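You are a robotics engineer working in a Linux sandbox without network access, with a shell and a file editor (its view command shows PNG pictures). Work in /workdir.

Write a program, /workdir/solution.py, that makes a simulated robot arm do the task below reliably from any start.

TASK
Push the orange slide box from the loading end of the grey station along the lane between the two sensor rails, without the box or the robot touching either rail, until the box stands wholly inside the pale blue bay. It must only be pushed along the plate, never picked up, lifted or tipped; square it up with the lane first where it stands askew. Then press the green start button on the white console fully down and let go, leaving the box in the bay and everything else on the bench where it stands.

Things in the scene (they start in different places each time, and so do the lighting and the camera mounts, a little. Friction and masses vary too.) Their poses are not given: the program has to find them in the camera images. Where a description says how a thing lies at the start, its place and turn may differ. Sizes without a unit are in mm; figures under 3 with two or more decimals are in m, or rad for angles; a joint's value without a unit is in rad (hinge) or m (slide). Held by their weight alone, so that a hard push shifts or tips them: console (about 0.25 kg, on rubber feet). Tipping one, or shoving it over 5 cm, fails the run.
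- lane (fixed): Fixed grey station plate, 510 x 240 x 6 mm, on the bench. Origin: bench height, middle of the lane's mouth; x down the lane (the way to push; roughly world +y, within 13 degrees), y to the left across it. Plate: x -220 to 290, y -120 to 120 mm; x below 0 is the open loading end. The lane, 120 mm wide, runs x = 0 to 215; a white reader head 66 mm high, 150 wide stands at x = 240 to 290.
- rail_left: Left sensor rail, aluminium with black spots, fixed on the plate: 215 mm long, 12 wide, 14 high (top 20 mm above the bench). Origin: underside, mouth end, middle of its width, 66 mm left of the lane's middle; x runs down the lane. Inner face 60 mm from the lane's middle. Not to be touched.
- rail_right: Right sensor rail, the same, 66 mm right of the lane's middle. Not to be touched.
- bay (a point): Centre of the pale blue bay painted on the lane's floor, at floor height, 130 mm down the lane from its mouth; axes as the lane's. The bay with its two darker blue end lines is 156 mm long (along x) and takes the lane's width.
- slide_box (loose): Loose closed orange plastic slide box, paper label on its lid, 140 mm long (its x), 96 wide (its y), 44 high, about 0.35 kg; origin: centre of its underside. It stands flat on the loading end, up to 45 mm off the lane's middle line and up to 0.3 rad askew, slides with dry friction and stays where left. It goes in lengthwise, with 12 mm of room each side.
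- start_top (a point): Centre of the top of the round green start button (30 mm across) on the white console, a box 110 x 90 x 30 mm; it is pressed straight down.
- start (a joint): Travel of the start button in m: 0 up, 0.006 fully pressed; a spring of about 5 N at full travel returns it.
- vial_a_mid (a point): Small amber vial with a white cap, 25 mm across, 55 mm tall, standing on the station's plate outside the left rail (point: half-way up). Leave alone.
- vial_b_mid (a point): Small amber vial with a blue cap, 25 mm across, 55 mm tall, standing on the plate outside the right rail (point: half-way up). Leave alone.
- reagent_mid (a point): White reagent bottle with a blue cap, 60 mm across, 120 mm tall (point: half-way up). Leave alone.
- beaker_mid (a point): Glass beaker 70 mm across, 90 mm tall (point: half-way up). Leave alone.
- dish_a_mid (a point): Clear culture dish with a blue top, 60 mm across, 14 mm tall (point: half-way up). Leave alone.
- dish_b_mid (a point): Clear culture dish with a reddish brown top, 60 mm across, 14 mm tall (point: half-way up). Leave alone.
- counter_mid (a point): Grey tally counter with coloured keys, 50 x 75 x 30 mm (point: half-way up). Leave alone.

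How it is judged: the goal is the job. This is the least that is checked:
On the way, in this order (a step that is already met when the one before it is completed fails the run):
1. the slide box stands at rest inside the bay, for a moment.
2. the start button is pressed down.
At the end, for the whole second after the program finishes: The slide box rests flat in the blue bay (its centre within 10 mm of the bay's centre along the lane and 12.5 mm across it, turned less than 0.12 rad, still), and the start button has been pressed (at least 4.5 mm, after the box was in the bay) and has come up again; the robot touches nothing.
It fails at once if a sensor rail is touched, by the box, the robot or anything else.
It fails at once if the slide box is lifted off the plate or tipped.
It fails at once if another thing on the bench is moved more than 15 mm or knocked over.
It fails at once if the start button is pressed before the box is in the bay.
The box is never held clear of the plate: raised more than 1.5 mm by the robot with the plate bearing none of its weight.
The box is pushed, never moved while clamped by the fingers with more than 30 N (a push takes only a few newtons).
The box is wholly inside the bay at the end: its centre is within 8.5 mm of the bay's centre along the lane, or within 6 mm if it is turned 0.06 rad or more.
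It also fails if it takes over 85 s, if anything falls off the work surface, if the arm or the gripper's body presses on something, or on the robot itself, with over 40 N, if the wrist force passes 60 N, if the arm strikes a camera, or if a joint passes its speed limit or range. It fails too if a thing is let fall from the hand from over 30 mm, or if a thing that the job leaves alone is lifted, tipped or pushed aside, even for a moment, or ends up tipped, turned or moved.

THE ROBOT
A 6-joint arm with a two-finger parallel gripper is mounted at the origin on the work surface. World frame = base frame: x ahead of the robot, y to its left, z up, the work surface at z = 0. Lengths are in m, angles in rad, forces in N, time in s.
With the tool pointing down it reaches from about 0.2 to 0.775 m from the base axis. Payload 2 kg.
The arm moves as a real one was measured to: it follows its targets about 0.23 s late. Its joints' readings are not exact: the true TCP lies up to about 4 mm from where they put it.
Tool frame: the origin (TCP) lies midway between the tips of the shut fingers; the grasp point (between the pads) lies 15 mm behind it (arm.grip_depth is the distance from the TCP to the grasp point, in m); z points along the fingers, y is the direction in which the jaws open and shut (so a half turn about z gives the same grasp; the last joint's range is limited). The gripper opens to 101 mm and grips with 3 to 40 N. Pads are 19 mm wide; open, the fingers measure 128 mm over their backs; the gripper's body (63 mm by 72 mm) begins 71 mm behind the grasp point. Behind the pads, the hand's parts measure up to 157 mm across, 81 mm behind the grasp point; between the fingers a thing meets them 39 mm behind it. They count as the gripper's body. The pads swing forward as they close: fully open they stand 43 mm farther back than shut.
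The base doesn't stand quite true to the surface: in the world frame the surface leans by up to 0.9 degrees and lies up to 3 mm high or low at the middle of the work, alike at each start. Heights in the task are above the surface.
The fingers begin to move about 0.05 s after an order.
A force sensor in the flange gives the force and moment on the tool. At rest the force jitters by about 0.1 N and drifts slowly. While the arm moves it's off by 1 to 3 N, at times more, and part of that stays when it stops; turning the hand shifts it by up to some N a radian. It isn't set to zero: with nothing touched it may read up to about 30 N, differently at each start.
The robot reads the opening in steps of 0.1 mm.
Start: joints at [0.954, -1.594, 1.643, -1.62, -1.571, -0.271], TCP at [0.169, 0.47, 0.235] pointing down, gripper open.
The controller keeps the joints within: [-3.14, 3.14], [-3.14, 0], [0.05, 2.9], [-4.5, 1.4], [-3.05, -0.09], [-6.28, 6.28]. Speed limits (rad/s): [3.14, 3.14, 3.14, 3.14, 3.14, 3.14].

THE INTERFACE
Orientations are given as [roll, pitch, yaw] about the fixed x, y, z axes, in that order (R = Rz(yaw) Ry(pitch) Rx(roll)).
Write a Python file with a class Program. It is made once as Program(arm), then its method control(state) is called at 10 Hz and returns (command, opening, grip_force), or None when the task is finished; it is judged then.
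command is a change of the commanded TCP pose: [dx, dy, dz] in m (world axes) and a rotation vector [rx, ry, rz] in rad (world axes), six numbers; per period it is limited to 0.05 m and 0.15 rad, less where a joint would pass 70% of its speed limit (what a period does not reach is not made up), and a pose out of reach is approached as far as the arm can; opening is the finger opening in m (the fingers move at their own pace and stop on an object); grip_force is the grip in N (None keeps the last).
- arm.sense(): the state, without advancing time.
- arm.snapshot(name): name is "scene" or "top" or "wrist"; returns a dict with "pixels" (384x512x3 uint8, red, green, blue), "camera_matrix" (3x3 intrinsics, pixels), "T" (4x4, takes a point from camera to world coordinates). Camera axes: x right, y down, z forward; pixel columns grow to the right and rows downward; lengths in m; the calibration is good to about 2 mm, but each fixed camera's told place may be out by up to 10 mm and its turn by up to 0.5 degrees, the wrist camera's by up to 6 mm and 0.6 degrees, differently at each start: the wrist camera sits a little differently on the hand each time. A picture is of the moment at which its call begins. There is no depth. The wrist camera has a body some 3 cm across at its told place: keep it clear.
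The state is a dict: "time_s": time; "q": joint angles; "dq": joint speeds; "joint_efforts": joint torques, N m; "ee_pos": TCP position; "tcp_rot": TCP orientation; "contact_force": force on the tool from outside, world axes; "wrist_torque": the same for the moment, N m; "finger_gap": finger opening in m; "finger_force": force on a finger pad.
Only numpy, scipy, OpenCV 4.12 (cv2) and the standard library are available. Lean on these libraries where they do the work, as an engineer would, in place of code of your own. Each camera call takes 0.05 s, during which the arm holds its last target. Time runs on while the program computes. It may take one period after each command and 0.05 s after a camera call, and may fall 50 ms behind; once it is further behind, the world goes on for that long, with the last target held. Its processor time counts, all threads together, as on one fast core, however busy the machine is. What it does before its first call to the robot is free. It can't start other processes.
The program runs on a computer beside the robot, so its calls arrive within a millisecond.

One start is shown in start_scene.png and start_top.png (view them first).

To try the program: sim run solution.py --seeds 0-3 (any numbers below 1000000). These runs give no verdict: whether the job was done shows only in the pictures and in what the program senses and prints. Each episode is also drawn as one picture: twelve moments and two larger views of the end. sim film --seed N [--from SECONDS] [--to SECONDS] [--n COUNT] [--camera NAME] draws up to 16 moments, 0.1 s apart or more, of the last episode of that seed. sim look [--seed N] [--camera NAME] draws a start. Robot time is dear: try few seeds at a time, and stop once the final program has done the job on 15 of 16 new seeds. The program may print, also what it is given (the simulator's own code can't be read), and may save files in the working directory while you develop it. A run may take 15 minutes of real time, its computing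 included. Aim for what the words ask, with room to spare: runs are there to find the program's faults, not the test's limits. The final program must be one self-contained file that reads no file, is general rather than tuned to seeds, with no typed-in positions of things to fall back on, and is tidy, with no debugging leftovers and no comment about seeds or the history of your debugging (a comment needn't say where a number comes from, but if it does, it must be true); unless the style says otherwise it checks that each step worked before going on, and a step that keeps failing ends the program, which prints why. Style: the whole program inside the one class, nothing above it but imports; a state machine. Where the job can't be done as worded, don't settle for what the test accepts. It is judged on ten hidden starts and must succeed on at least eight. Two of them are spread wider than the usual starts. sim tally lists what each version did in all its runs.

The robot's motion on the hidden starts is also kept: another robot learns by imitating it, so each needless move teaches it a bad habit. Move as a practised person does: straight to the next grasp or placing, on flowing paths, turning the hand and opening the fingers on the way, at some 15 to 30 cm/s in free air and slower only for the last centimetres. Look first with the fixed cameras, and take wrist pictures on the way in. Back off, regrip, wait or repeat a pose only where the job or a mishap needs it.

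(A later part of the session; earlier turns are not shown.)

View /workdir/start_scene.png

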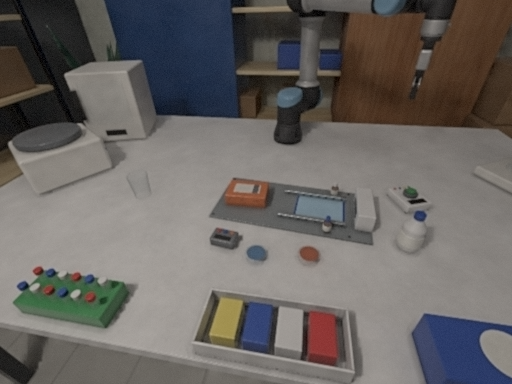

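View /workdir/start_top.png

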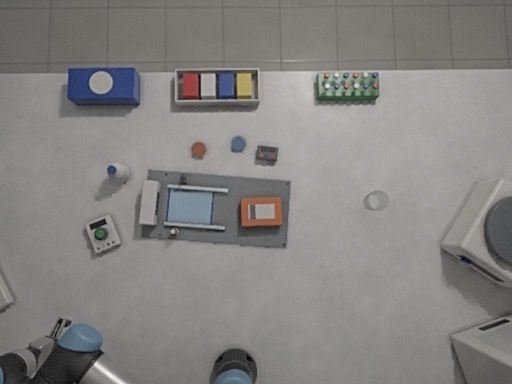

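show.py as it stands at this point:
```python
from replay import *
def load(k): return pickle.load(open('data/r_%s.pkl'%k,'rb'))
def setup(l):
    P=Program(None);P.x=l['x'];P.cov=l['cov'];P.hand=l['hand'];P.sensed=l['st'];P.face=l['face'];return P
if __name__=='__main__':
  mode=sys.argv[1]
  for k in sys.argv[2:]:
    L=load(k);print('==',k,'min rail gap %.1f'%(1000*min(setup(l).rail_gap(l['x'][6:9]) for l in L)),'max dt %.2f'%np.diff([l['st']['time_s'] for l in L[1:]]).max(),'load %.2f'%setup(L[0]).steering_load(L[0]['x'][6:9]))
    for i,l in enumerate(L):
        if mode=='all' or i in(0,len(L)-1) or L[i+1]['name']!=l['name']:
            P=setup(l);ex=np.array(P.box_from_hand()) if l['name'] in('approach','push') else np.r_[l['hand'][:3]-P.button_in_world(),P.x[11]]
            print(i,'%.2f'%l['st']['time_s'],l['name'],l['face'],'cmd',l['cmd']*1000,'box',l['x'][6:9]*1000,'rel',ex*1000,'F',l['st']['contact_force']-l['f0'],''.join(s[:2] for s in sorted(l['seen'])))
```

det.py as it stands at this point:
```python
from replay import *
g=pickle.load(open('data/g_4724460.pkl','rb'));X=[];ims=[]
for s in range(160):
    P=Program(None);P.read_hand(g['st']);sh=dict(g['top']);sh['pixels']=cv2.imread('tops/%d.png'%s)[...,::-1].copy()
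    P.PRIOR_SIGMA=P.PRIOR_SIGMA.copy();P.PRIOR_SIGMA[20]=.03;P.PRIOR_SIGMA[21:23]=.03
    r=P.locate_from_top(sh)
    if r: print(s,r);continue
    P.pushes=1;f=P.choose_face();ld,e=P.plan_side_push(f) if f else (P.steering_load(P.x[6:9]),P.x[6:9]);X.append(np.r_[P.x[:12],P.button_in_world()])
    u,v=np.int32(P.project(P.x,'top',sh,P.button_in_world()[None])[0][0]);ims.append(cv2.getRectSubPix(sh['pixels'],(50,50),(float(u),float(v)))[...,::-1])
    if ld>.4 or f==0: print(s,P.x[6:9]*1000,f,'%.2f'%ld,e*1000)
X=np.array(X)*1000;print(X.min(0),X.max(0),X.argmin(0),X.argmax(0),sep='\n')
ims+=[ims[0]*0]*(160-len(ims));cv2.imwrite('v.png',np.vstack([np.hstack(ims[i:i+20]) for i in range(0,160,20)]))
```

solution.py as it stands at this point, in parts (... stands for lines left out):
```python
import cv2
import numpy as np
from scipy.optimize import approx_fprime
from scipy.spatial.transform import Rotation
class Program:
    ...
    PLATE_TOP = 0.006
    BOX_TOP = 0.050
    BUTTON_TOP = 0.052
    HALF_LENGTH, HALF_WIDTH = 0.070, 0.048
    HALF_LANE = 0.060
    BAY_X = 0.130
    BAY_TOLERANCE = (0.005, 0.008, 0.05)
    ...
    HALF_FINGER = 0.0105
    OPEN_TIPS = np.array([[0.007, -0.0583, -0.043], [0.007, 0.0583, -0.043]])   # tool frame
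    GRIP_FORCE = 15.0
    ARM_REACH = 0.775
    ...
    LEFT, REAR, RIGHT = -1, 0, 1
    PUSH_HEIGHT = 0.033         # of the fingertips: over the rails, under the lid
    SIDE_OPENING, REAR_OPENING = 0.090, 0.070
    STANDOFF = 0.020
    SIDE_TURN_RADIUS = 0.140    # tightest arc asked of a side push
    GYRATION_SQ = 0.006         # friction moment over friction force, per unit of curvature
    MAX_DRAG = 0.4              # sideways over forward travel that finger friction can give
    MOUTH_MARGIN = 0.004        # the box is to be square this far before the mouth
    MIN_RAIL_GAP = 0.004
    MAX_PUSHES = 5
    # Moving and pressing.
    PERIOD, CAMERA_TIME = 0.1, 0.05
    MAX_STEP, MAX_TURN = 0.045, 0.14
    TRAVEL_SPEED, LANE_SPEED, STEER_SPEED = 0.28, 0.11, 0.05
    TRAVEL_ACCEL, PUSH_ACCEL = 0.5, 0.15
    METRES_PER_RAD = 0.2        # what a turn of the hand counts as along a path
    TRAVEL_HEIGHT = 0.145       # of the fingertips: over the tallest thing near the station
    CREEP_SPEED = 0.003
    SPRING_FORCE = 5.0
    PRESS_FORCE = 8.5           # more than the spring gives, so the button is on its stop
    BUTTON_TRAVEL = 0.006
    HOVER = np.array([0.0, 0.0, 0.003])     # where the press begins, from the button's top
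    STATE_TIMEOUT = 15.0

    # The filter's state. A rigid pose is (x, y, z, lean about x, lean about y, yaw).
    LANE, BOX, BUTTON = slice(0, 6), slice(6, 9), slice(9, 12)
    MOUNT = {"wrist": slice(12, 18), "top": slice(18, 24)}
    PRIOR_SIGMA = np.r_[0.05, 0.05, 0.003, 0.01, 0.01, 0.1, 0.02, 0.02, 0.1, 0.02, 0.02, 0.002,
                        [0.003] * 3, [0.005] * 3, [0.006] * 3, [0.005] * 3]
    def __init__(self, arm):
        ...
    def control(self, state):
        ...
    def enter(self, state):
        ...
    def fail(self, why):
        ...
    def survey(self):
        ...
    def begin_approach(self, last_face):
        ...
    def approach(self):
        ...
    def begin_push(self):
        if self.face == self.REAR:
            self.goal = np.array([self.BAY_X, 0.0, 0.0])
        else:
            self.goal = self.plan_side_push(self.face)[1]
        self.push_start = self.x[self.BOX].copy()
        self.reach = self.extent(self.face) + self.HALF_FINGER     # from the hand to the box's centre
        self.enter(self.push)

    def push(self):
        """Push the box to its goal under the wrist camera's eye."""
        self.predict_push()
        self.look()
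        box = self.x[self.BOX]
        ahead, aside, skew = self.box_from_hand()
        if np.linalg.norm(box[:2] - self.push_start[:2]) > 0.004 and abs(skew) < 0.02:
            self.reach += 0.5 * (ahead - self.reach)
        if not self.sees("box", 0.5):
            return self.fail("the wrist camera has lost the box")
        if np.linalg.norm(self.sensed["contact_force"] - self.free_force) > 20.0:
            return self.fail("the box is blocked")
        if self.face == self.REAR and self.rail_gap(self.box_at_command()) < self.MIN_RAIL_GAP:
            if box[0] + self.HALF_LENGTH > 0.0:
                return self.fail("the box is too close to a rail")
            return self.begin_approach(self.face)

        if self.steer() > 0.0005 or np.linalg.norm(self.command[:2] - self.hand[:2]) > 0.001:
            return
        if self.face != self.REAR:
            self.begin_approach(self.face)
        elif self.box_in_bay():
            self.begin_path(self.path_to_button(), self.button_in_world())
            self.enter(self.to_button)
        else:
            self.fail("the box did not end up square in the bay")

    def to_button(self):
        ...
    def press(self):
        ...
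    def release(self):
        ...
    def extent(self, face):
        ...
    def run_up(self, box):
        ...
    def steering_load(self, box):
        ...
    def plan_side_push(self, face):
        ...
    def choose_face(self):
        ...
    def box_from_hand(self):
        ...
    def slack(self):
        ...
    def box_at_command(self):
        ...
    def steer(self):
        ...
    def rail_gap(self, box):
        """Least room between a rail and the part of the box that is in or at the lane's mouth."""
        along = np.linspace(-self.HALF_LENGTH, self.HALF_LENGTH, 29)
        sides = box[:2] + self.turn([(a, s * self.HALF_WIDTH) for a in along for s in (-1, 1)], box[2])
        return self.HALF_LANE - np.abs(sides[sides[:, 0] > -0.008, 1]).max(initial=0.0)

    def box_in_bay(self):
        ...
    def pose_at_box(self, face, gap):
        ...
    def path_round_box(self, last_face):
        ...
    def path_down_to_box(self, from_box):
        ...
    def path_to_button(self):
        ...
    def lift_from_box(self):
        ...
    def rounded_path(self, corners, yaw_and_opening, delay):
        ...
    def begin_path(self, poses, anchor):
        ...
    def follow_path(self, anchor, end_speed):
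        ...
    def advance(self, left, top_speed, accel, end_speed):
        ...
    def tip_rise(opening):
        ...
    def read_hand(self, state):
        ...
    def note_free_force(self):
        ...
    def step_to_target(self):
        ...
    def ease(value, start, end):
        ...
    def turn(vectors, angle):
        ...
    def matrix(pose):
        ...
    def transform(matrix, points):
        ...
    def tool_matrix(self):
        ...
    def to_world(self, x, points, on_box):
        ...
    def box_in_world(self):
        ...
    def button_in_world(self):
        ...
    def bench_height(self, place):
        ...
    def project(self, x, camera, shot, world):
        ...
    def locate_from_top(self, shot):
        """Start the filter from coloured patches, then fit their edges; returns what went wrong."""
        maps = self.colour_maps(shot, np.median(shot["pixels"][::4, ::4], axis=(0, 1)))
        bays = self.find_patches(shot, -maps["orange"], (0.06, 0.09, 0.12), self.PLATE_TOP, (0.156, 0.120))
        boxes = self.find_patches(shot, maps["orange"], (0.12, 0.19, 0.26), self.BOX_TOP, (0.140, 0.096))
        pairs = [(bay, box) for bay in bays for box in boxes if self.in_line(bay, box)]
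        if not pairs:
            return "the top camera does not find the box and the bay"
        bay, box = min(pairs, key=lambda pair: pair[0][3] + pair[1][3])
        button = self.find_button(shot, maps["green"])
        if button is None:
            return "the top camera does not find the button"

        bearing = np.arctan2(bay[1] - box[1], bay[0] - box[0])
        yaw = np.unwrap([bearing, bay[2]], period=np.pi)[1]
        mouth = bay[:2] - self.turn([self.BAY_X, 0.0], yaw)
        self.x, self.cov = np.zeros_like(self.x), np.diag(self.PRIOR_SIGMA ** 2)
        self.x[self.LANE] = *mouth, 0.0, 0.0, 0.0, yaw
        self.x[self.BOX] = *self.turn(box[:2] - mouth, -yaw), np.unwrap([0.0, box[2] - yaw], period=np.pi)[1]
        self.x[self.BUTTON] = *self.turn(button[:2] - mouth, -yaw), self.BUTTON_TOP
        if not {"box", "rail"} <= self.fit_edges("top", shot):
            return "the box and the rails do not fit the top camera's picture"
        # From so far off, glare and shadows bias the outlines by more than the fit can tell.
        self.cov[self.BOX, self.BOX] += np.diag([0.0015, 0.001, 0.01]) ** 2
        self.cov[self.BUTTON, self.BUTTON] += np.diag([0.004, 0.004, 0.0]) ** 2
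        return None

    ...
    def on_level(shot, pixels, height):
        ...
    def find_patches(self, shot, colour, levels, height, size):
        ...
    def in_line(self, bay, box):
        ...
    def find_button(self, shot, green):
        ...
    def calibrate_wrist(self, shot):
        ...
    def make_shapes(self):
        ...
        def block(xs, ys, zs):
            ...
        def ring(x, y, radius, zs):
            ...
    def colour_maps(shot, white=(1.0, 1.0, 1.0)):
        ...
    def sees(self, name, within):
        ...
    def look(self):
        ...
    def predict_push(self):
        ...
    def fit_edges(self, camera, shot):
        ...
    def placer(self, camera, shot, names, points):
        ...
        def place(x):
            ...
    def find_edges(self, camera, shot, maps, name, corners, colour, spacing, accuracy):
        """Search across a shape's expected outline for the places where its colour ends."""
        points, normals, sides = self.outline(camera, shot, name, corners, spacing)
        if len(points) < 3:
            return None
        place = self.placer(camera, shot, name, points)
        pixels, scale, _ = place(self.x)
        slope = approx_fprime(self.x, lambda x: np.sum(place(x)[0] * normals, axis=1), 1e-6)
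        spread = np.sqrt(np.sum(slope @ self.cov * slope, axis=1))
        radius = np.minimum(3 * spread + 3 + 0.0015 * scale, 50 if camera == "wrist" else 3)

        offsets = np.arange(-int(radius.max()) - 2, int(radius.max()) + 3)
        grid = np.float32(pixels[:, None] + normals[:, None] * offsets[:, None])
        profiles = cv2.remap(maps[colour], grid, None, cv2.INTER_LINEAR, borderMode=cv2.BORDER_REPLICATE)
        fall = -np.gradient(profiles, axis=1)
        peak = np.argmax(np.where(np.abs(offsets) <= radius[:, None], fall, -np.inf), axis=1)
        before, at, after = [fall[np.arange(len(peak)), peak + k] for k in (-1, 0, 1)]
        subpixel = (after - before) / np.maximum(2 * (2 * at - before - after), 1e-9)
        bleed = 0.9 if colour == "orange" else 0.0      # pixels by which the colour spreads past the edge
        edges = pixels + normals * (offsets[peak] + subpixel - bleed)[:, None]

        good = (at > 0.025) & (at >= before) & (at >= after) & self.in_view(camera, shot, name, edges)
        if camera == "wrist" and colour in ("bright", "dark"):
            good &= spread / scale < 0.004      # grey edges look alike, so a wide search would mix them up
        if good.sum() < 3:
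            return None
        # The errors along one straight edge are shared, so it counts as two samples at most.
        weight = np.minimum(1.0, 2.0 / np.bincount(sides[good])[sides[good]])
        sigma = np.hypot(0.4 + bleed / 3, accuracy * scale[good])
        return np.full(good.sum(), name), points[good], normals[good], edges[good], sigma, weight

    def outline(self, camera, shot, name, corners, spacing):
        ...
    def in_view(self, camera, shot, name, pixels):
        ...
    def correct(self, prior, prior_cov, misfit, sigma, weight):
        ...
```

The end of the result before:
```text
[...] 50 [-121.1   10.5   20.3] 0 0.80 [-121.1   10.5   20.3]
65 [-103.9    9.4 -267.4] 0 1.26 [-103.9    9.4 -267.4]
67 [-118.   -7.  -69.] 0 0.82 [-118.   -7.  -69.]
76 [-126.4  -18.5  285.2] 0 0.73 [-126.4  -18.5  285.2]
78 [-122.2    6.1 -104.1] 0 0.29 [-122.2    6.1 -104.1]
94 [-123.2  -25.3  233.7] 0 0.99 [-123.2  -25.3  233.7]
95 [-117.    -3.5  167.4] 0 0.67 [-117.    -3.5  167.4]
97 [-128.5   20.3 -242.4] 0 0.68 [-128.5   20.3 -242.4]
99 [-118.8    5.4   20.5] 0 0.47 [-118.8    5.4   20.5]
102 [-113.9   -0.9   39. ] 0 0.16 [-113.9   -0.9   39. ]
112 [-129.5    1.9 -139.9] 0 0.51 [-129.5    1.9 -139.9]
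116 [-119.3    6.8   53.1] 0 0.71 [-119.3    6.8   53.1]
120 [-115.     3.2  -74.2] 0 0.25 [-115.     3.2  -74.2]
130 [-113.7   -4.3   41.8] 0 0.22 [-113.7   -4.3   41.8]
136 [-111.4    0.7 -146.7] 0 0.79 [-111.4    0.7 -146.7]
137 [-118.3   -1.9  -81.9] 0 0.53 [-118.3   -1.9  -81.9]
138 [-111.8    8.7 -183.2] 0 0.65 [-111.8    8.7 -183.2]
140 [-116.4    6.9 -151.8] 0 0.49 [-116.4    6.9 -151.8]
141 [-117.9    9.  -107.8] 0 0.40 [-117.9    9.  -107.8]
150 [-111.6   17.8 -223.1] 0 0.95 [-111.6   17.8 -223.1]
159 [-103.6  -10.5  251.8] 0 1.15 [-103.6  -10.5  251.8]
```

```bash
cd /workdir; grep -c "sprung\|load_after" solution.py; cat solution.py wrap.txt > dev.py
cp dev.py fault.py; cat >> fault.py <<'E'
    def choose_face(s):
        return 0 if s.pushes==1 else super().choose_face()
E
cat > endchk.py <<'E'
from show import *
for k in sys.argv[1:]:
    L=load(k);P=setup(L[0]);P.x=P.x.copy();P.x[6:9]=.13,0,0;P.cov=np.diag(P.PRIOR_SIGMA**2);P.shapes=[s for s in P.shapes if s[0]!='button'];P.fit_edges('top',L[-1]['end'])
    pr=[l for l in L if l['name']=='press'];print(k,'top-camera end pose',P.x[6:9]*1000,'stop below est top %.1f'%(1e3*(setup(pr[-1]).button_in_world()[2]-pr[-1]['hand'][2])),'F',np.array([(l['st']['contact_force']-l['f0'])[2] for l in pr[:-1]]))
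E
(for s in 60 65 94; do sim run dev.py --seeds $s; done; sim run fault.py --seeds 0) | tee o.txt; K=$(grep LOG o.txt | awk '{print $2}'); python3 show.py sum $K; python3 endchk.py $K
```

```text
4
seed 60: ran (16.71 s, 0.06 s of it while the program computed)
  peaks (forces smoothed over 0.04 s; joint_speed as a share of its limit): {'wrist_N': 14.53, 'joint_speed': 0.45}
  printed:
    Done: button pressed; the box is -3.0 mm along and -0.2 mm across from the bay's centre, turned -0.002 rad.
    LOG 4643935
seed 60 drawn, picture: /workdir/pics/film_9_60.png
1 run
seed 65: ran (13.8 s)
  peaks (forces smoothed over 0.04 s; joint_speed as a share of its limit): {'wrist_N': 13.24, 'joint_speed': 0.26}
  printed:
    Done: button pressed; the box is -2.2 mm along and +0.0 mm across from the bay's centre, turned +0.003 rad.
    LOG 4834558
seed 65 drawn, picture: /workdir/pics/film_10_65.png
1 run
seed 94: ran (16.4 s)
  peaks (forces smoothed over 0.04 s; joint_speed as a share of its limit): {'wrist_N': 13.16, 'joint_speed': 0.52}
  printed:
    Done: button pressed; the box is -0.3 mm along and -0.8 mm across from the bay's centre, turned -0.004 rad.
    LOG 4877008
seed 94 drawn, picture: /workdir/pics/film_11_94.png
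1 run
seed 0: ran (19.97 s, 0.07 s of it while the program computed)
  peaks (forces smoothed over 0.04 s; joint_speed as a share of its limit): {'wrist_N': 12.97, 'joint_speed': 0.51}
  printed:
    Done: button pressed; the box is -1.1 mm along and -0.7 mm across from the bay's centre, turned -0.004 rad.
    LOG 4724460
seed 0 drawn, picture: /workdir/pics/film_12_0.png
1 run
== 4643935 min rail gap 11.1 max dt 0.15 load 2.13
0 0.00 survey -1 cmd [ 169.5  470.4  276.7 1225.   100.8] box [-108.8    3.8  305.2] rel [-243.6  174.3  225.4   52. ] F [0. 0. 0.] 
35 4.06 approach -1 cmd [ 606.4 -260.2   29.6  523.7   90. ] box [-108.5    3.   297.9] rel [ 77.8   1.2 -20.1] F [-0.4  0.2 -0.2] bopl
42 5.11 push 0 cmd [ 621.3 -245.3   30.   416.3   90. ] box [-103.3  -11.   212.7] rel [  59.4    2.4 1571. ] F [-1.3  0.1  0.6] bo
57 6.76 approach 0 cmd [ 708.7 -296.5   33.1 1990.4   70. ] box [-103.2  -11.5  220. ] rel [102.7   0.1 237.2] F [0.8 0.4 0.2] bo
80 10.21 push 0 cmd [ 629.2  -71.6   33.8 1782.    70. ] box [129.2   0.1   2. ] rel [81.6 -0.6  2.2] F [-0.  -0.2  0.7] bora
98 12.91 to_button 0 cmd [ 400.7  300.8   55.9 1782.     0. ] box [127.   -0.2  -2.2] rel [ 1.6  1.6 34.6 51.9] F [0.4 0.2 0. ] bu
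116 14.76 press 0 cmd [ 400.7  300.8   52.5 1782.     0. ] box [127.   -0.2  -2.2] rel [-0.2  1.  -4.2 51.9] F [-2.5 -1.   7.4] 
122 15.36 release 0 cmd [ 400.7  300.8   92.5 1782.     0. ] box [127.   -0.2  -2.2] rel [-0.1  0.9 28.2 51.9] F [-0.   0.1 -0.8] 
== 4834558 min rail gap 9.7 max dt 0.15 load 1.27
0 0.00 survey 0 cmd [ 169.5  470.4  276.8 1225.   100.8] box [-103.8    9.5 -270.4] rel [-221.1   48.9  219.2   52.4] F [0. 0. 0.] 
29 3.50 approach 0 cmd [ 468.1 -162.9   34.6 1177.2   70. ] box [-107.4    8.4 -275.2] rel [97.9 -0.1 -0.8] F [-0.1  0.5 -0.6] bopl
53 7.10 push 0 cmd [ 527.6   68.3   34.4 1451.    70. ] box [129.3  -0.2  -2.7] rel [81.8  1.4 -2.2] F [-0.5 -1.1  1.2] bora
69 9.50 to_button 0 cmd [ 384.9  424.7   59.  1451.     0. ] box [127.8   0.    2.9] rel [ 3.7 -6.4 49.1 53.5] F [-0.3 -0.1 -0.3] bu
92 11.85 press 0 cmd [ 384.9  424.7   52.3 1451.     0. ] box [127.8   0.    2.9] rel [-0.1  0.5 -7.5 53.5] F [-2.  -1.7  7.1] 
98 12.45 release 0 cmd [ 384.9  424.7   92.3 1451.     0. ] box [127.8   0.    2.9] rel [ 0.   0.6 24.9 53.5] F [ 0.6  0.2 -1. ] 
== 4877008 min rail gap 10.8 max dt 0.15 load 1.01
0 0.00 survey 1 cmd [ 169.5  470.4  276.7 1225.   100.8] box [-122.5  -25.   226.9] rel [-254.    11.3  226.4   52.3] F [0. 0. 0.] 
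30 3.50 approach 1 cmd [ 612.7  -49.3   32.2 3168.1   90. ] box [-122.4  -21.6  231.3] rel [76.2 -0.1  5.7] F [-0.8  0.1 -0.2] boplsc
37 4.55 push 0 cmd [ 589.9  -56.    32.7 3044.6   90. ] box [-124.    -4.3  108.2] rel [   59.3    -0.8 -1571.6] F [ 1.6 -0.2  1.1] bo
52 6.20 approach 0 cmd [ 524.  -134.2   34.3 1477.6   70. ] box [-123.9   -3.9  104.5] rel [ 101.8   -0.1 -228. ] F [ 0.1  0.3 -0. ] bopl
78 10.10 push 0 cmd [ 563.5  122.7   33.4 1365.4   70. ] box [129.2  -0.6   0.3] rel [80.6  0.7  0.7] F [-0.  -1.2  0.6] bora
94 12.50 to_button 0 cmd [ 421.9  462.4   58.4 1365.4    0. ] box [129.7  -0.8  -4.3] rel [ 2.9 -4.  38.4 54.7] F [ 0.7  0.3 -0.2] bu
113 14.45 press 0 cmd [ 421.9  462.4   51.6 1365.4    0. ] box [129.7  -0.8  -4.3] rel [ 0.2  0.4 -7.4 54.7] F [-2.2 -2.   6.8] 
119 15.05 release 0 cmd [ 421.9  462.4   91.6 1365.4    0. ] box [129.7  -0.8  -4.3] rel [ 0.2  0.4 24.8 54.7] F [ 0.3 -0.  -0.5] 
== 4724460 min rail gap -10.6 max dt 0.15 load 3.61
0 0.00 survey 0 cmd [ 169.5  470.4  276.7 1225.   100.8] box [-112.7   35.5  146.7] rel [-311.9   -1.2  224.3   52. ] F [0. 0. 0.] 
32 3.85 approach 0 cmd [ 446.  -253.2   36.4 1497.5   70. ] box [-111.1   36.8  135.9] rel [97.2 -0.5 -5.7] F [ 0.2  0.  -0.3] boplsc
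39 4.90 push -1 cmd [ 462.4 -209.6   36.  1450.9   70. ] box [-82.4  30.3 110.9] rel [   80.5     1.1 -1569.6] F [-0.7 -1.1  1.4] bopl
55 6.70 approach -1 cmd [ 405.1 -136.4   35.7 -104.4   90. ] box [-82.2  29.3 101.2] rel [  81.3    0.4 -149.9] F [ 1.9 -0.5  0.5] bo
64 8.05 push 0 cmd [ 440.1 -135.1   35.8 -213.8   90. ] box [-72.1   0.6   3.2] rel [  58.9   11.5 1571.1] F [-0.5 -1.1  0.7] bo
80 9.85 approach 0 cmd [ 481.6 -219.7   35.9 1358.8   70. ] box [-71.4  -1.1   2. ] rel [ 98.2  -0.2 126.9] F [-0.8  0.4  0.5] bo
98 12.55 push 0 cmd [ 522.   -19.5   34.8 1353.8   70. ] box [129.   -0.5   0.2] rel [80.7  0.1  0.8] F [-1.4 -0.5  1.4] bora
117 15.40 to_button 0 cmd [ 474.5  474.4   58.9 1353.8    0. ] box [128.9  -0.7  -4.1] rel [ 1.8 -6.9 39.  54.3] F [ 0.1 -0.3 -0. ] bu
142 17.95 press 0 cmd [ 474.5  474.4   51.  1353.8    0. ] box [128.9  -0.7  -4.1] rel [ 0.1 -0.  -8.8 54.3] F [-2.6 -1.6  6.6] 
148 18.55 release 0 cmd [ 474.5  474.4   91.  1353.8    0. ] box [128.9  -0.7  -4.1] rel [ 0.2  0.  23.4 54.3] F [ 0.1  0.5 -0.3] 
4643935 top-camera end pose [132.2  -5.3  -8. ] stop below est top 4.2 F [-0.1 -0.3 -0.1  0.4  0.3  2.   2.5  3.5  3.8  4.1  4.2  4.5  4.6  4.6  4.7  4.9  8.1]
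4834558 top-camera end pose [133.8   2.   40.5] stop below est top 7.5 F [ 0.1 -0.3 -0.2  0.9  0.9  0.9  0.9  0.5  0.8  2.8  3.4  3.7  4.4  4.4  4.6  4.8  4.8  5.2  5.1  5.7  5.5  8.5]
4877008 top-camera end pose [134.8  -2.8   2.5] stop below est top 7.4 F [-0.5  0.  -0.1 -0.3  0.6 -0.2 -0.3 -0.   2.4  2.9  3.7  4.   4.4  4.5  4.7  5.1  5.3  8.2]
4724460 top-camera end pose [132.2  -3.4  24.6] stop below est top 8.8 F [-0.9 -0.4 -0.   0.3  0.3  0.4  0.1  0.5  1.9  2.3  2.9  3.2  3.4  3.6  3.7  4.1  4.2  4.4  4.2  4.7  4.4  4.4  4.8  7.8]
```

```bash
cd /workdir; python3 show.py all 4724460 | sed -n '38,44p;54,68p'
cat > rect.py <<'E'
from show import *
def rect(l,cam,shot,z):
    P=setup(l);q=np.array([[-.01,.09,z],[.24,.09,z],[.24,-.09,z],[-.01,-.09,z]]);px=P.placer(cam,shot,'rail',q)(P.x)[0]
    H=cv2.getPerspectiveTransform(np.float32(px),np.float32([[0,0],[500,0],[500,360],[0,360]]));return cv2.warpPerspective(shot['pixels'][...,::-1],H,(500,360),flags=cv2.INTER_CUBIC)
def label(L):
    P=setup(L[0]);o=[]
    for sh,c in ((L[0]['shot'][1],P.x[6:9].copy()),(L[-1]['end'],np.array([.13,0,0]))):
        x=P.x.copy();x[6:9]=c;q=np.array([[-.07,.048,.05],[.07,.048,.05],[.07,-.048,.05],[-.07,-.048,.05]]);px=P.placer('top',sh,'box',q)(x)[0]
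        o.append(cv2.warpPerspective(np.float32(sh['pixels'][...,2]),cv2.getPerspectiveTransform(np.float32(px),np.float32([[0,0],[560,0],[560,384],[0,384]])),(560,384),flags=cv2.INTER_CUBIC))
    _,v,_,p=cv2.minMaxLoc(cv2.matchTemplate(o[1],o[0][40:-40,40:-40],cv2.TM_CCOEFF_NORMED));return (p[0]-40)/4,-(p[1]-40)/4,round(v,2)
rows=[]
for k in sys.argv[1:]:
    L=load(k);print(k,'label match (along, across, score)',label(L));f=min((l for l in L if l['name']=='to_button' and l['shot']),key=lambda l:abs(setup(l).box_from_hand()[0]+.01))
    rows.append(np.vstack([rect(L[0],'top',L[-1]['end'],.006),rect(f,*f['shot'],.006)]))
cv2.imwrite('v2.png',np.hstack(rows[:4]))
E
python3 rect.py 4643935 4834558 4877008 4724460; sim film --seed 0 --from 4.8 --to 8.2 --n 12 --camera wrist
```

View /workdir/v2.png

```text
36 4.45 push 0 cmd [ 456.2 -224.    36.2 1468.4   70. ] box [-105.4   35.9  134.8] rel [80.5  1.   0.3] F [-0.6 -0.6  0.9] bopl
37 4.60 push 0 cmd [ 459.3 -216.8   36.1 1459.6   70. ] box [-97.9  34.3 126.7] rel [80.5  1.  -0.1] F [-0.6 -0.5  1.1] bopl
38 4.75 push 0 cmd [ 462.4 -209.6   36.  1450.9   70. ] box [-90.2  32.4 119.3] rel [80.5  1.1  1.1] F [-1.1 -1.6  1.6] bopl
39 4.90 push -1 cmd [ 462.4 -209.6   36.  1450.9   70. ] box [-82.4  30.3 110.9] rel [   80.5     1.1 -1569.6] F [-0.7 -1.1  1.4] bopl
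40 5.05 approach -1 cmd [ 460.5 -214.2   36.1 1455.6   70. ] box [-82.4  30.3 110.9] rel [   73.1     4.  -1561.2] F [-0.5 -0.4  0.7] 
41 5.15 approach -1 cmd [ 456.6 -223.4   36.2 1465.    70. ] box [-82.4  30.3 110.9] rel [   70.5     5.  -1558.3] F [-0.6 -0.1  0.1] 
42 5.25 approach -1 cmd [ 450.  -236.1   36.4 1416.6   70.6] box [-82.4  30.3 110.9] rel [   70.8     4.8 -1558.6] F [ 0.2  0.3 -0.4] 
52 6.25 approach -1 cmd [ 382.9 -148.4   36.    71.6   87.8] box [-82.3  29.9 106.8] rel [ 103.1   -2.2 -629.9] F [-0.1 -0.8 -0.1] bopl
53 6.40 approach -1 cmd [ 392.5 -138.8   35.6  -53.4   89.4] box [-82.2  29.7 103.7] rel [  97.3   -1.9 -441.4] F [ 0.6 -0.6 -0.8] bopl
54 6.55 approach -1 cmd [ 403.7 -136.2   35.6 -104.4   90. ] box [-82.2  29.5 101.6] rel [  89.9   -0.6 -285. ] F [ 0.  -1.4 -0.2] bopl
55 6.70 approach -1 cmd [ 405.1 -136.4   35.7 -104.4   90. ] box [-82.2  29.3 101.2] rel [  81.3    0.4 -149.9] F [ 1.9 -0.5  0.5] bo
56 6.85 push -1 cmd [ 412.6 -136.9   35.8 -109.5   90. ] box [-74.8  29.9 102.2] rel [ 73.2  11.3 -61.7] F [ 1.8 -1.   0.5] bo
57 7.00 push -1 cmd [ 419.9 -136.1   36.  -137.4   90. ] box [-74.6  29.8 102.2] rel [ 67.2  11.1 -24.9] F [ 0.3 -0.8 -0.2] bo
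58 7.15 push -1 cmd [ 427.3 -135.5   36.  -167.1   90. ] box [-74.5  29.8 101.3] rel [ 61.2  11.1 -10.6] F [ 0.6 -0.8  0.4] bo
59 7.30 push -1 cmd [ 434.6 -135.1   35.9 -195.8   90. ] box [-73.6  25.2  94.7] rel [59.  11.5  2.6] F [-0.3 -1.4 -1.4] bo
60 7.45 push -1 cmd [ 439.1 -135.    35.8 -212.4   90. ] box [-72.9  17.9  68.5] rel [59.  11.5  2.5] F [-0.3 -0.8 -1.1] bo
61 7.60 push -1 cmd [ 440.  -135.1   35.8 -213.7   90. ] box [-72.5  10.6  40.4] rel [58.9 11.6  2. ] F [-0.1 -1.2 -1.2] bo
62 7.75 push -1 cmd [ 440.1 -135.1   35.8 -213.7   90. ] box [-72.3   4.7  17.4] rel [58.9 11.5  0.6] F [-0.5 -1.2 -0.4] bo
63 7.90 push -1 cmd [ 440.1 -135.1   35.8 -213.8   90. ] box [-72.2   1.7   6.9] rel [58.9 11.5  0.3] F [-0.5 -1.   1. ] bo
64 8.05 push 0 cmd [ 440.1 -135.1   35.8 -213.8   90. ] box [-72.1   0.6   3.2] rel [  58.9   11.5 1571.1] F [-0.5 -1.1  0.7] bo
65 8.20 approach 0 cmd [ 439.7 -130.1   35.7 -213.    90. ] box [-72.1   0.6   3.2] rel [  58.5   11.5 1572.2] F [-0.3 -0.8  0.6] 
66 8.30 approach 0 cmd [ 436.2 -122.8   35.7 -208.7   90. ] box [-72.1   0.6   3.2] rel [  58.4   11.4 1572.4] F [ 0.3 -1.1 -0.3] 
4643935 label match (along, across, score) (-1.0, -2.25, 0.99)
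4834558 label match (along, across, score) (1.5, 2.0, 0.99)
4877008 label match (along, across, score) (-0.75, -5.75, 0.95)
4724460 label match (along, across, score) (-3.25, -1.25, 0.97)
picture: /workdir/pics/part_0_0.png
```

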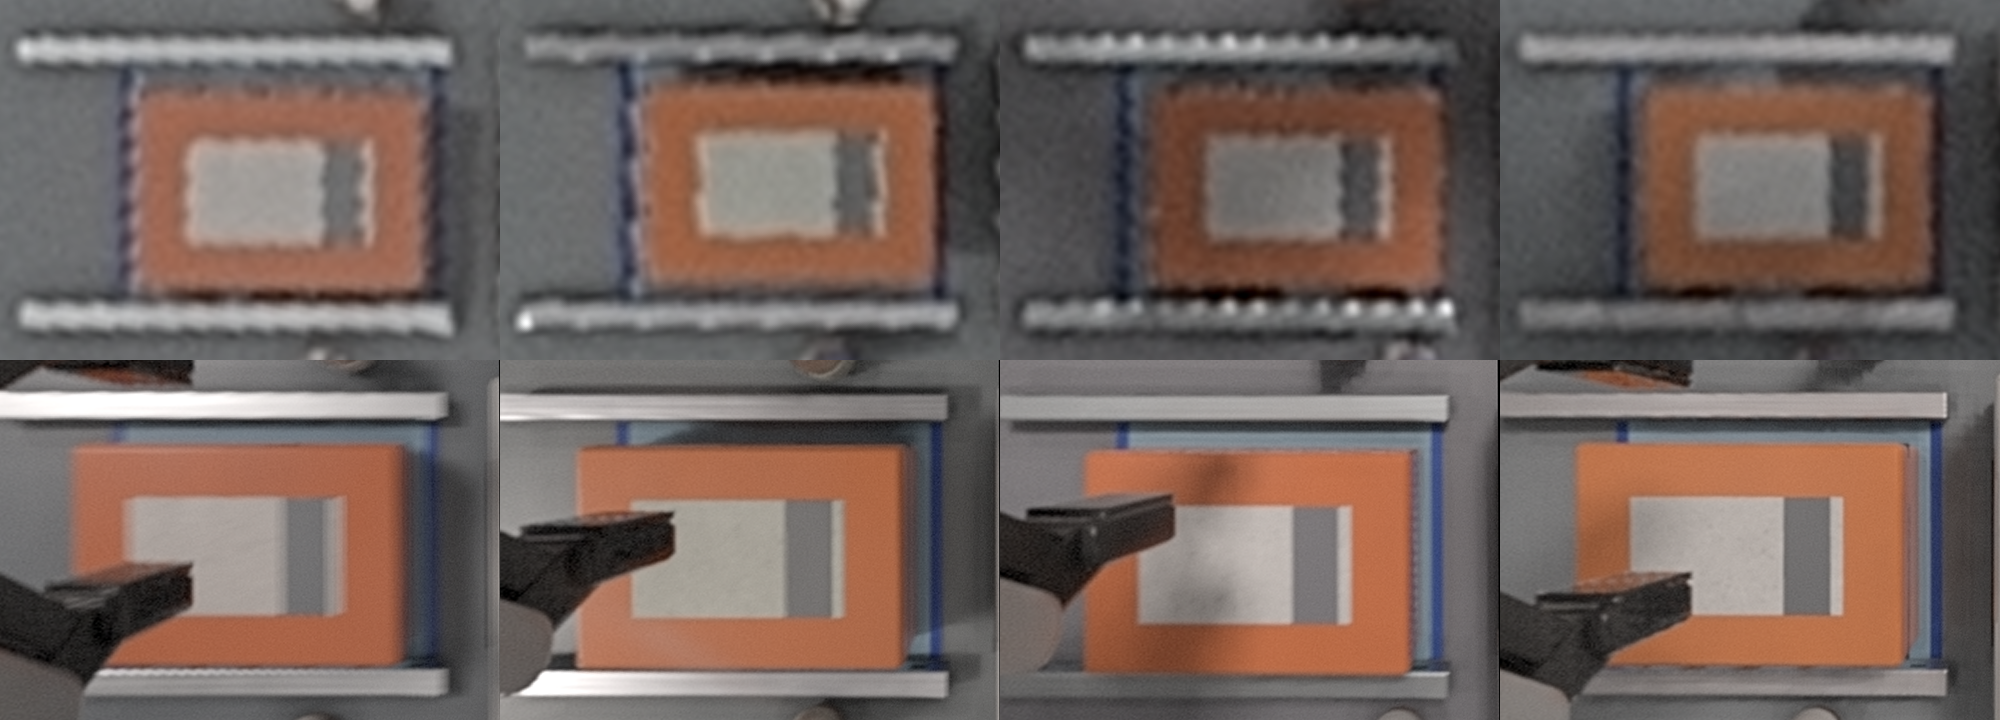

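```bash
cd /workdir; python3 - <<'E'
s=open('solution.py').read()
def R(a,b):
    global s
    assert a in s,a
    s=s.replace(a,b)
a=s.index('            if box[0] + self.HALF_LENGTH > 0.0');b=s.index('        elif self.box_in_bay():')
s=s[:a]+'''            self.halted = True

        left = 0.0 if self.halted else self.steer()
        if left > 0.0005 or np.linalg.norm(self.command[:2] - self.hand[:2]) > 0.001:
            return
        if self.halted and self.run_up(box) < 0.0:
            self.fail("the box is too close to a rail")
        elif self.halted or self.face != self.REAR:
            self.begin_approach(self.face)
'''+s[b:]
R("        self.enter(self.push)","        self.halted = False\n        self.enter(self.push)")
R("sides[:, 0] > -0.008","sides[:, 0] > -0.015")
R("that is in or at the lane's mouth","that is in the lane or about to enter it")
R("CREEP_SPEED = 0.003","CREEP_SPEED = 0.004");R("HOVER = np.array([0.0, 0.0, 0.003])","HOVER = np.array([0.0, 0.0, 0.002])")
R("np.diag([0.0015, 0.001, 0.01])","np.diag([0.002, 0.0015, 0.01])")
R("0.4 + bleed / 3","0.4 + 0.6 * bleed")
R("self.rail_gap(self.box_at_command()) <","self.rail_gap(self.box_at_command()) <")
open('solution.py','w').write(s)
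E
cat > t.py <<'E'
from show import *
for f in glob.glob('data/r_*'):
    L=pickle.load(open(f,'rb'));w=[l for l in L if l['name']=='push'][0]['x'][6:9];P=Program(None);P.read_hand(L[0]['st']);P.locate_from_top(L[0]['shot'][1])
    g=[]
    for l in L:
        if l['name']=='push' and l['face']==0 and l['reach']>.07:
            Q=setup(l);Q.command=l['cmd'];Q.reach=l['reach'];g.append(Q.rail_gap(Q.box_at_command()))
    print(f,(L[0]['x'][6:9]-w)*1e3,(P.x[6:9]-w)*1e3,'guard gap %.1f'%(min(g)*1e3))
E
python3 t.py; python3 det.py | grep -c the
cat solution.py wrap.txt > dev.py; (cat dev.py; tail -2 fault.py) > f2.py
(sim run f2.py --seeds 0; sim run dev.py --seeds 159;  sim run dev.py --seeds 25) | tee o.txt; K=$(grep LOG o.txt | awk '{print $2}'); python3 show.py sum $K
```

```text
data/r_4643935.pkl [-1.5  1.   6.6] [-1.4  1.2  6.5] guard gap 11.6
data/r_4877008.pkl [-0.5 -4.  -2.7] [-0.5 -3.8 -1.9] guard gap 11.4
data/r_4834558.pkl [3.7 1.  4.4] [3.7 1.  4.9] guard gap 9.6
data/r_4625616.pkl [ 1.6 -1.7  4.9] [ 1.5 -2.2 14.3] guard gap 11.6
data/r_4724460.pkl [-1.9 -1.3 11. ] [-2.3 -1.3 13. ] guard gap -23.9
data/r_4844923.pkl [ -2.4  -1.8 -10.7] [-2.2 -1.6 -7.3] guard gap 11.4
0
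seed 0: ran (19.45 s)
  peaks (forces smoothed over 0.04 s; joint_speed as a share of its limit): {'wrist_N': 13.6, 'joint_speed': 0.51}
  printed:
    Done: button pressed; the box is -1.0 mm along and -0.6 mm across from the bay's centre, turned -0.005 rad.
    LOG 4724460
seed 0 drawn, picture: /workdir/pics/film_13_0.png
1 run
seed 159: ran (13.55 s)
  peaks (forces smoothed over 0.04 s; joint_speed as a share of its limit): {'wrist_N': 13.34, 'joint_speed': 0.31}
  printed:
    Done: button pressed; the box is -1.8 mm along and -0.2 mm across from the bay's centre, turned +0.002 rad.
    LOG 4577708
seed 159 drawn, picture: /workdir/pics/film_14_159.png
1 run
seed 25: ran (14.9 s, 0.05 s of it while the program computed)
  peaks (forces smoothed over 0.04 s; joint_speed as a share of its limit): {'wrist_N': 11.09, 'joint_speed': 0.3}
  printed:
    Done: button pressed; the box is -1.9 mm along and +0.1 mm across from the bay's centre, turned +0.006 rad.
    LOG 4634853
seed 25 drawn, picture: /workdir/pics/film_15_25.png
1 run
== 4724460 min rail gap -24.7 max dt 0.15 load 3.58
0 0.00 survey 0 cmd [ 169.5  470.4  276.7 1225.   100.8] box [-113.1   35.4  148.7] rel [-311.9   -1.3  224.3   52. ] F [0. 0. 0.] 
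32 3.85 approach 0 cmd [ 446.2 -253.1   36.5 1499.5   70. ] box [-111.    36.8  137.3] rel [97.1 -0.5 -6. ] F [ 0.2  0.  -0.3] boplsc
41 5.20 push -1 cmd [ 459.3 -216.7   36.1 1461.6   70. ] box [-77.7  29.1 106.3] rel [   80.4     1.2 -1570.8] F [-1.2 -1.   1.1] bopl
56 6.85 approach -1 cmd [ 404.1 -130.4   36.3 -108.7   90. ] box [-77.5  29.  106.5] rel [  85.1    0.9 -224.8] F [ 1.2 -0.7  0.4] bo
65 8.20 push 0 cmd [ 437.8 -129.3   35.7 -214.    90. ] box [-75.4   0.3   3.9] rel [  58.9    0.5 1573.1] F [-1.1 -1.7  1.2] bo
80 9.85 approach 0 cmd [ 477.1 -224.9   35.9 1360.3   70. ] box [-75.1   0.2   2. ] rel [101.5  -0.  220.9] F [-1.1  0.4  0.5] bo
99 12.70 push 0 cmd [ 522.1  -19.5   34.9 1353.5   70. ] box [129.1  -0.4  -0.1] rel [80.8  0.3  0.4] F [-2.  -0.6  0.7] bora
118 15.55 to_button 0 cmd [ 474.5  474.4   57.6 1353.5    0. ] box [129.   -0.6  -4.8] rel [ 1.9 -6.7 39.  54.2] F [-0.1 -0.6 -0.9] bu
137 17.50 press 0 cmd [ 474.5  474.4   50.8 1353.5    0. ] box [129.   -0.6  -4.8] rel [ 0.1 -0.  -8.5 54.2] F [-2.4 -2.2  6.7] 
143 18.10 release 0 cmd [ 474.5  474.4   90.8 1353.5    0. ] box [129.   -0.6  -4.8] rel [ 0.2  0.1 23.5 54.2] F [ 0.1 -0.3 -0.7] 
== 4577708 min rail gap 10.2 max dt 0.15 load 1.12
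0 0.00 survey 0 cmd [ 169.5  470.4  276.8 1225.   100.8] box [-103.7  -10.7  248.1] rel [-311.4   31.1  224.4   52.3] F [0. 0. 0.] 
30 3.65 approach 0 cmd [ 547.5 -157.5   34.9 1722.8   70. ] box [-106.8  -10.8  246.1] rel [98.  -0.6  0.2] F [ 0.6  0.3 -0. ] bopl
54 7.25 push 0 cmd [ 536.8   81.1   34.5 1476.8   70. ] box [129.4  -0.2   3.9] rel [81.9 -1.1  4.5] F [-0.6 -0.4 -0.1] bora
70 9.65 to_button 0 cmd [ 489.1  444.1   57.2 1476.8    0. ] box [128.2  -0.2   2.4] rel [ 1.  -5.2 40.4 53.5] F [ 0.2  0.2 -0.1] bu
89 11.60 press 0 cmd [ 489.1  444.1   50.7 1476.8    0. ] box [128.2  -0.2   2.4] rel [ 0.1  0.2 -7.8 53.5] F [-2.6 -1.8  7.2] 
95 12.20 release 0 cmd [ 489.1  444.1   90.7 1476.8    0. ] box [128.2  -0.2   2.4] rel [ 0.2  0.2 24.2 53.5] F [-0.1  0.5 -0.3] 
== 4634853 min rail gap 11.1 max dt 0.15 load 0.97
0 0.00 survey 0 cmd [ 169.5  470.4  276.7 1225.   100.8] box [-129.5  -27.1  205.2] rel [-253.4   -2.   223.4   52.4] F [0. 0. 0.] 
34 4.10 approach 0 cmd [ 602.2 -270.    34.8 1721.6   70. ] box [-131.6  -27.9  171.1] rel [ 97.7  -1.1 -37.5] F [ 0.2 -0.6  0.1] boplsc
61 8.15 push 0 cmd [ 573.2   -6.1   34.7 1513.6   70. ] box [129.4   0.1   7.3] rel [82.   1.4  7.7] F [-0.1 -0.1  0.2] bora
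80 11.00 to_button 0 cmd [ 432.3  482.6   59.5 1513.6    0. ] box [128.1   0.1   6.4] rel [ 2.7 -8.9 45.5 53.4] F [-0.2  0.1 -0.9] bu
99 12.95 press 0 cmd [ 432.3  482.6   51.5 1513.6    0. ] box [128.1   0.1   6.4] rel [ 0.1 -0.1 -9.6 53.4] F [-1.7 -1.4  5.2] 
105 13.55 release 0 cmd [ 432.3  482.6   91.5 1513.6    0. ] box [128.1   0.1   6.4] rel [ 0.2 -0.  22.5 53.4] F [-0.2 -0.  -0.6]
```

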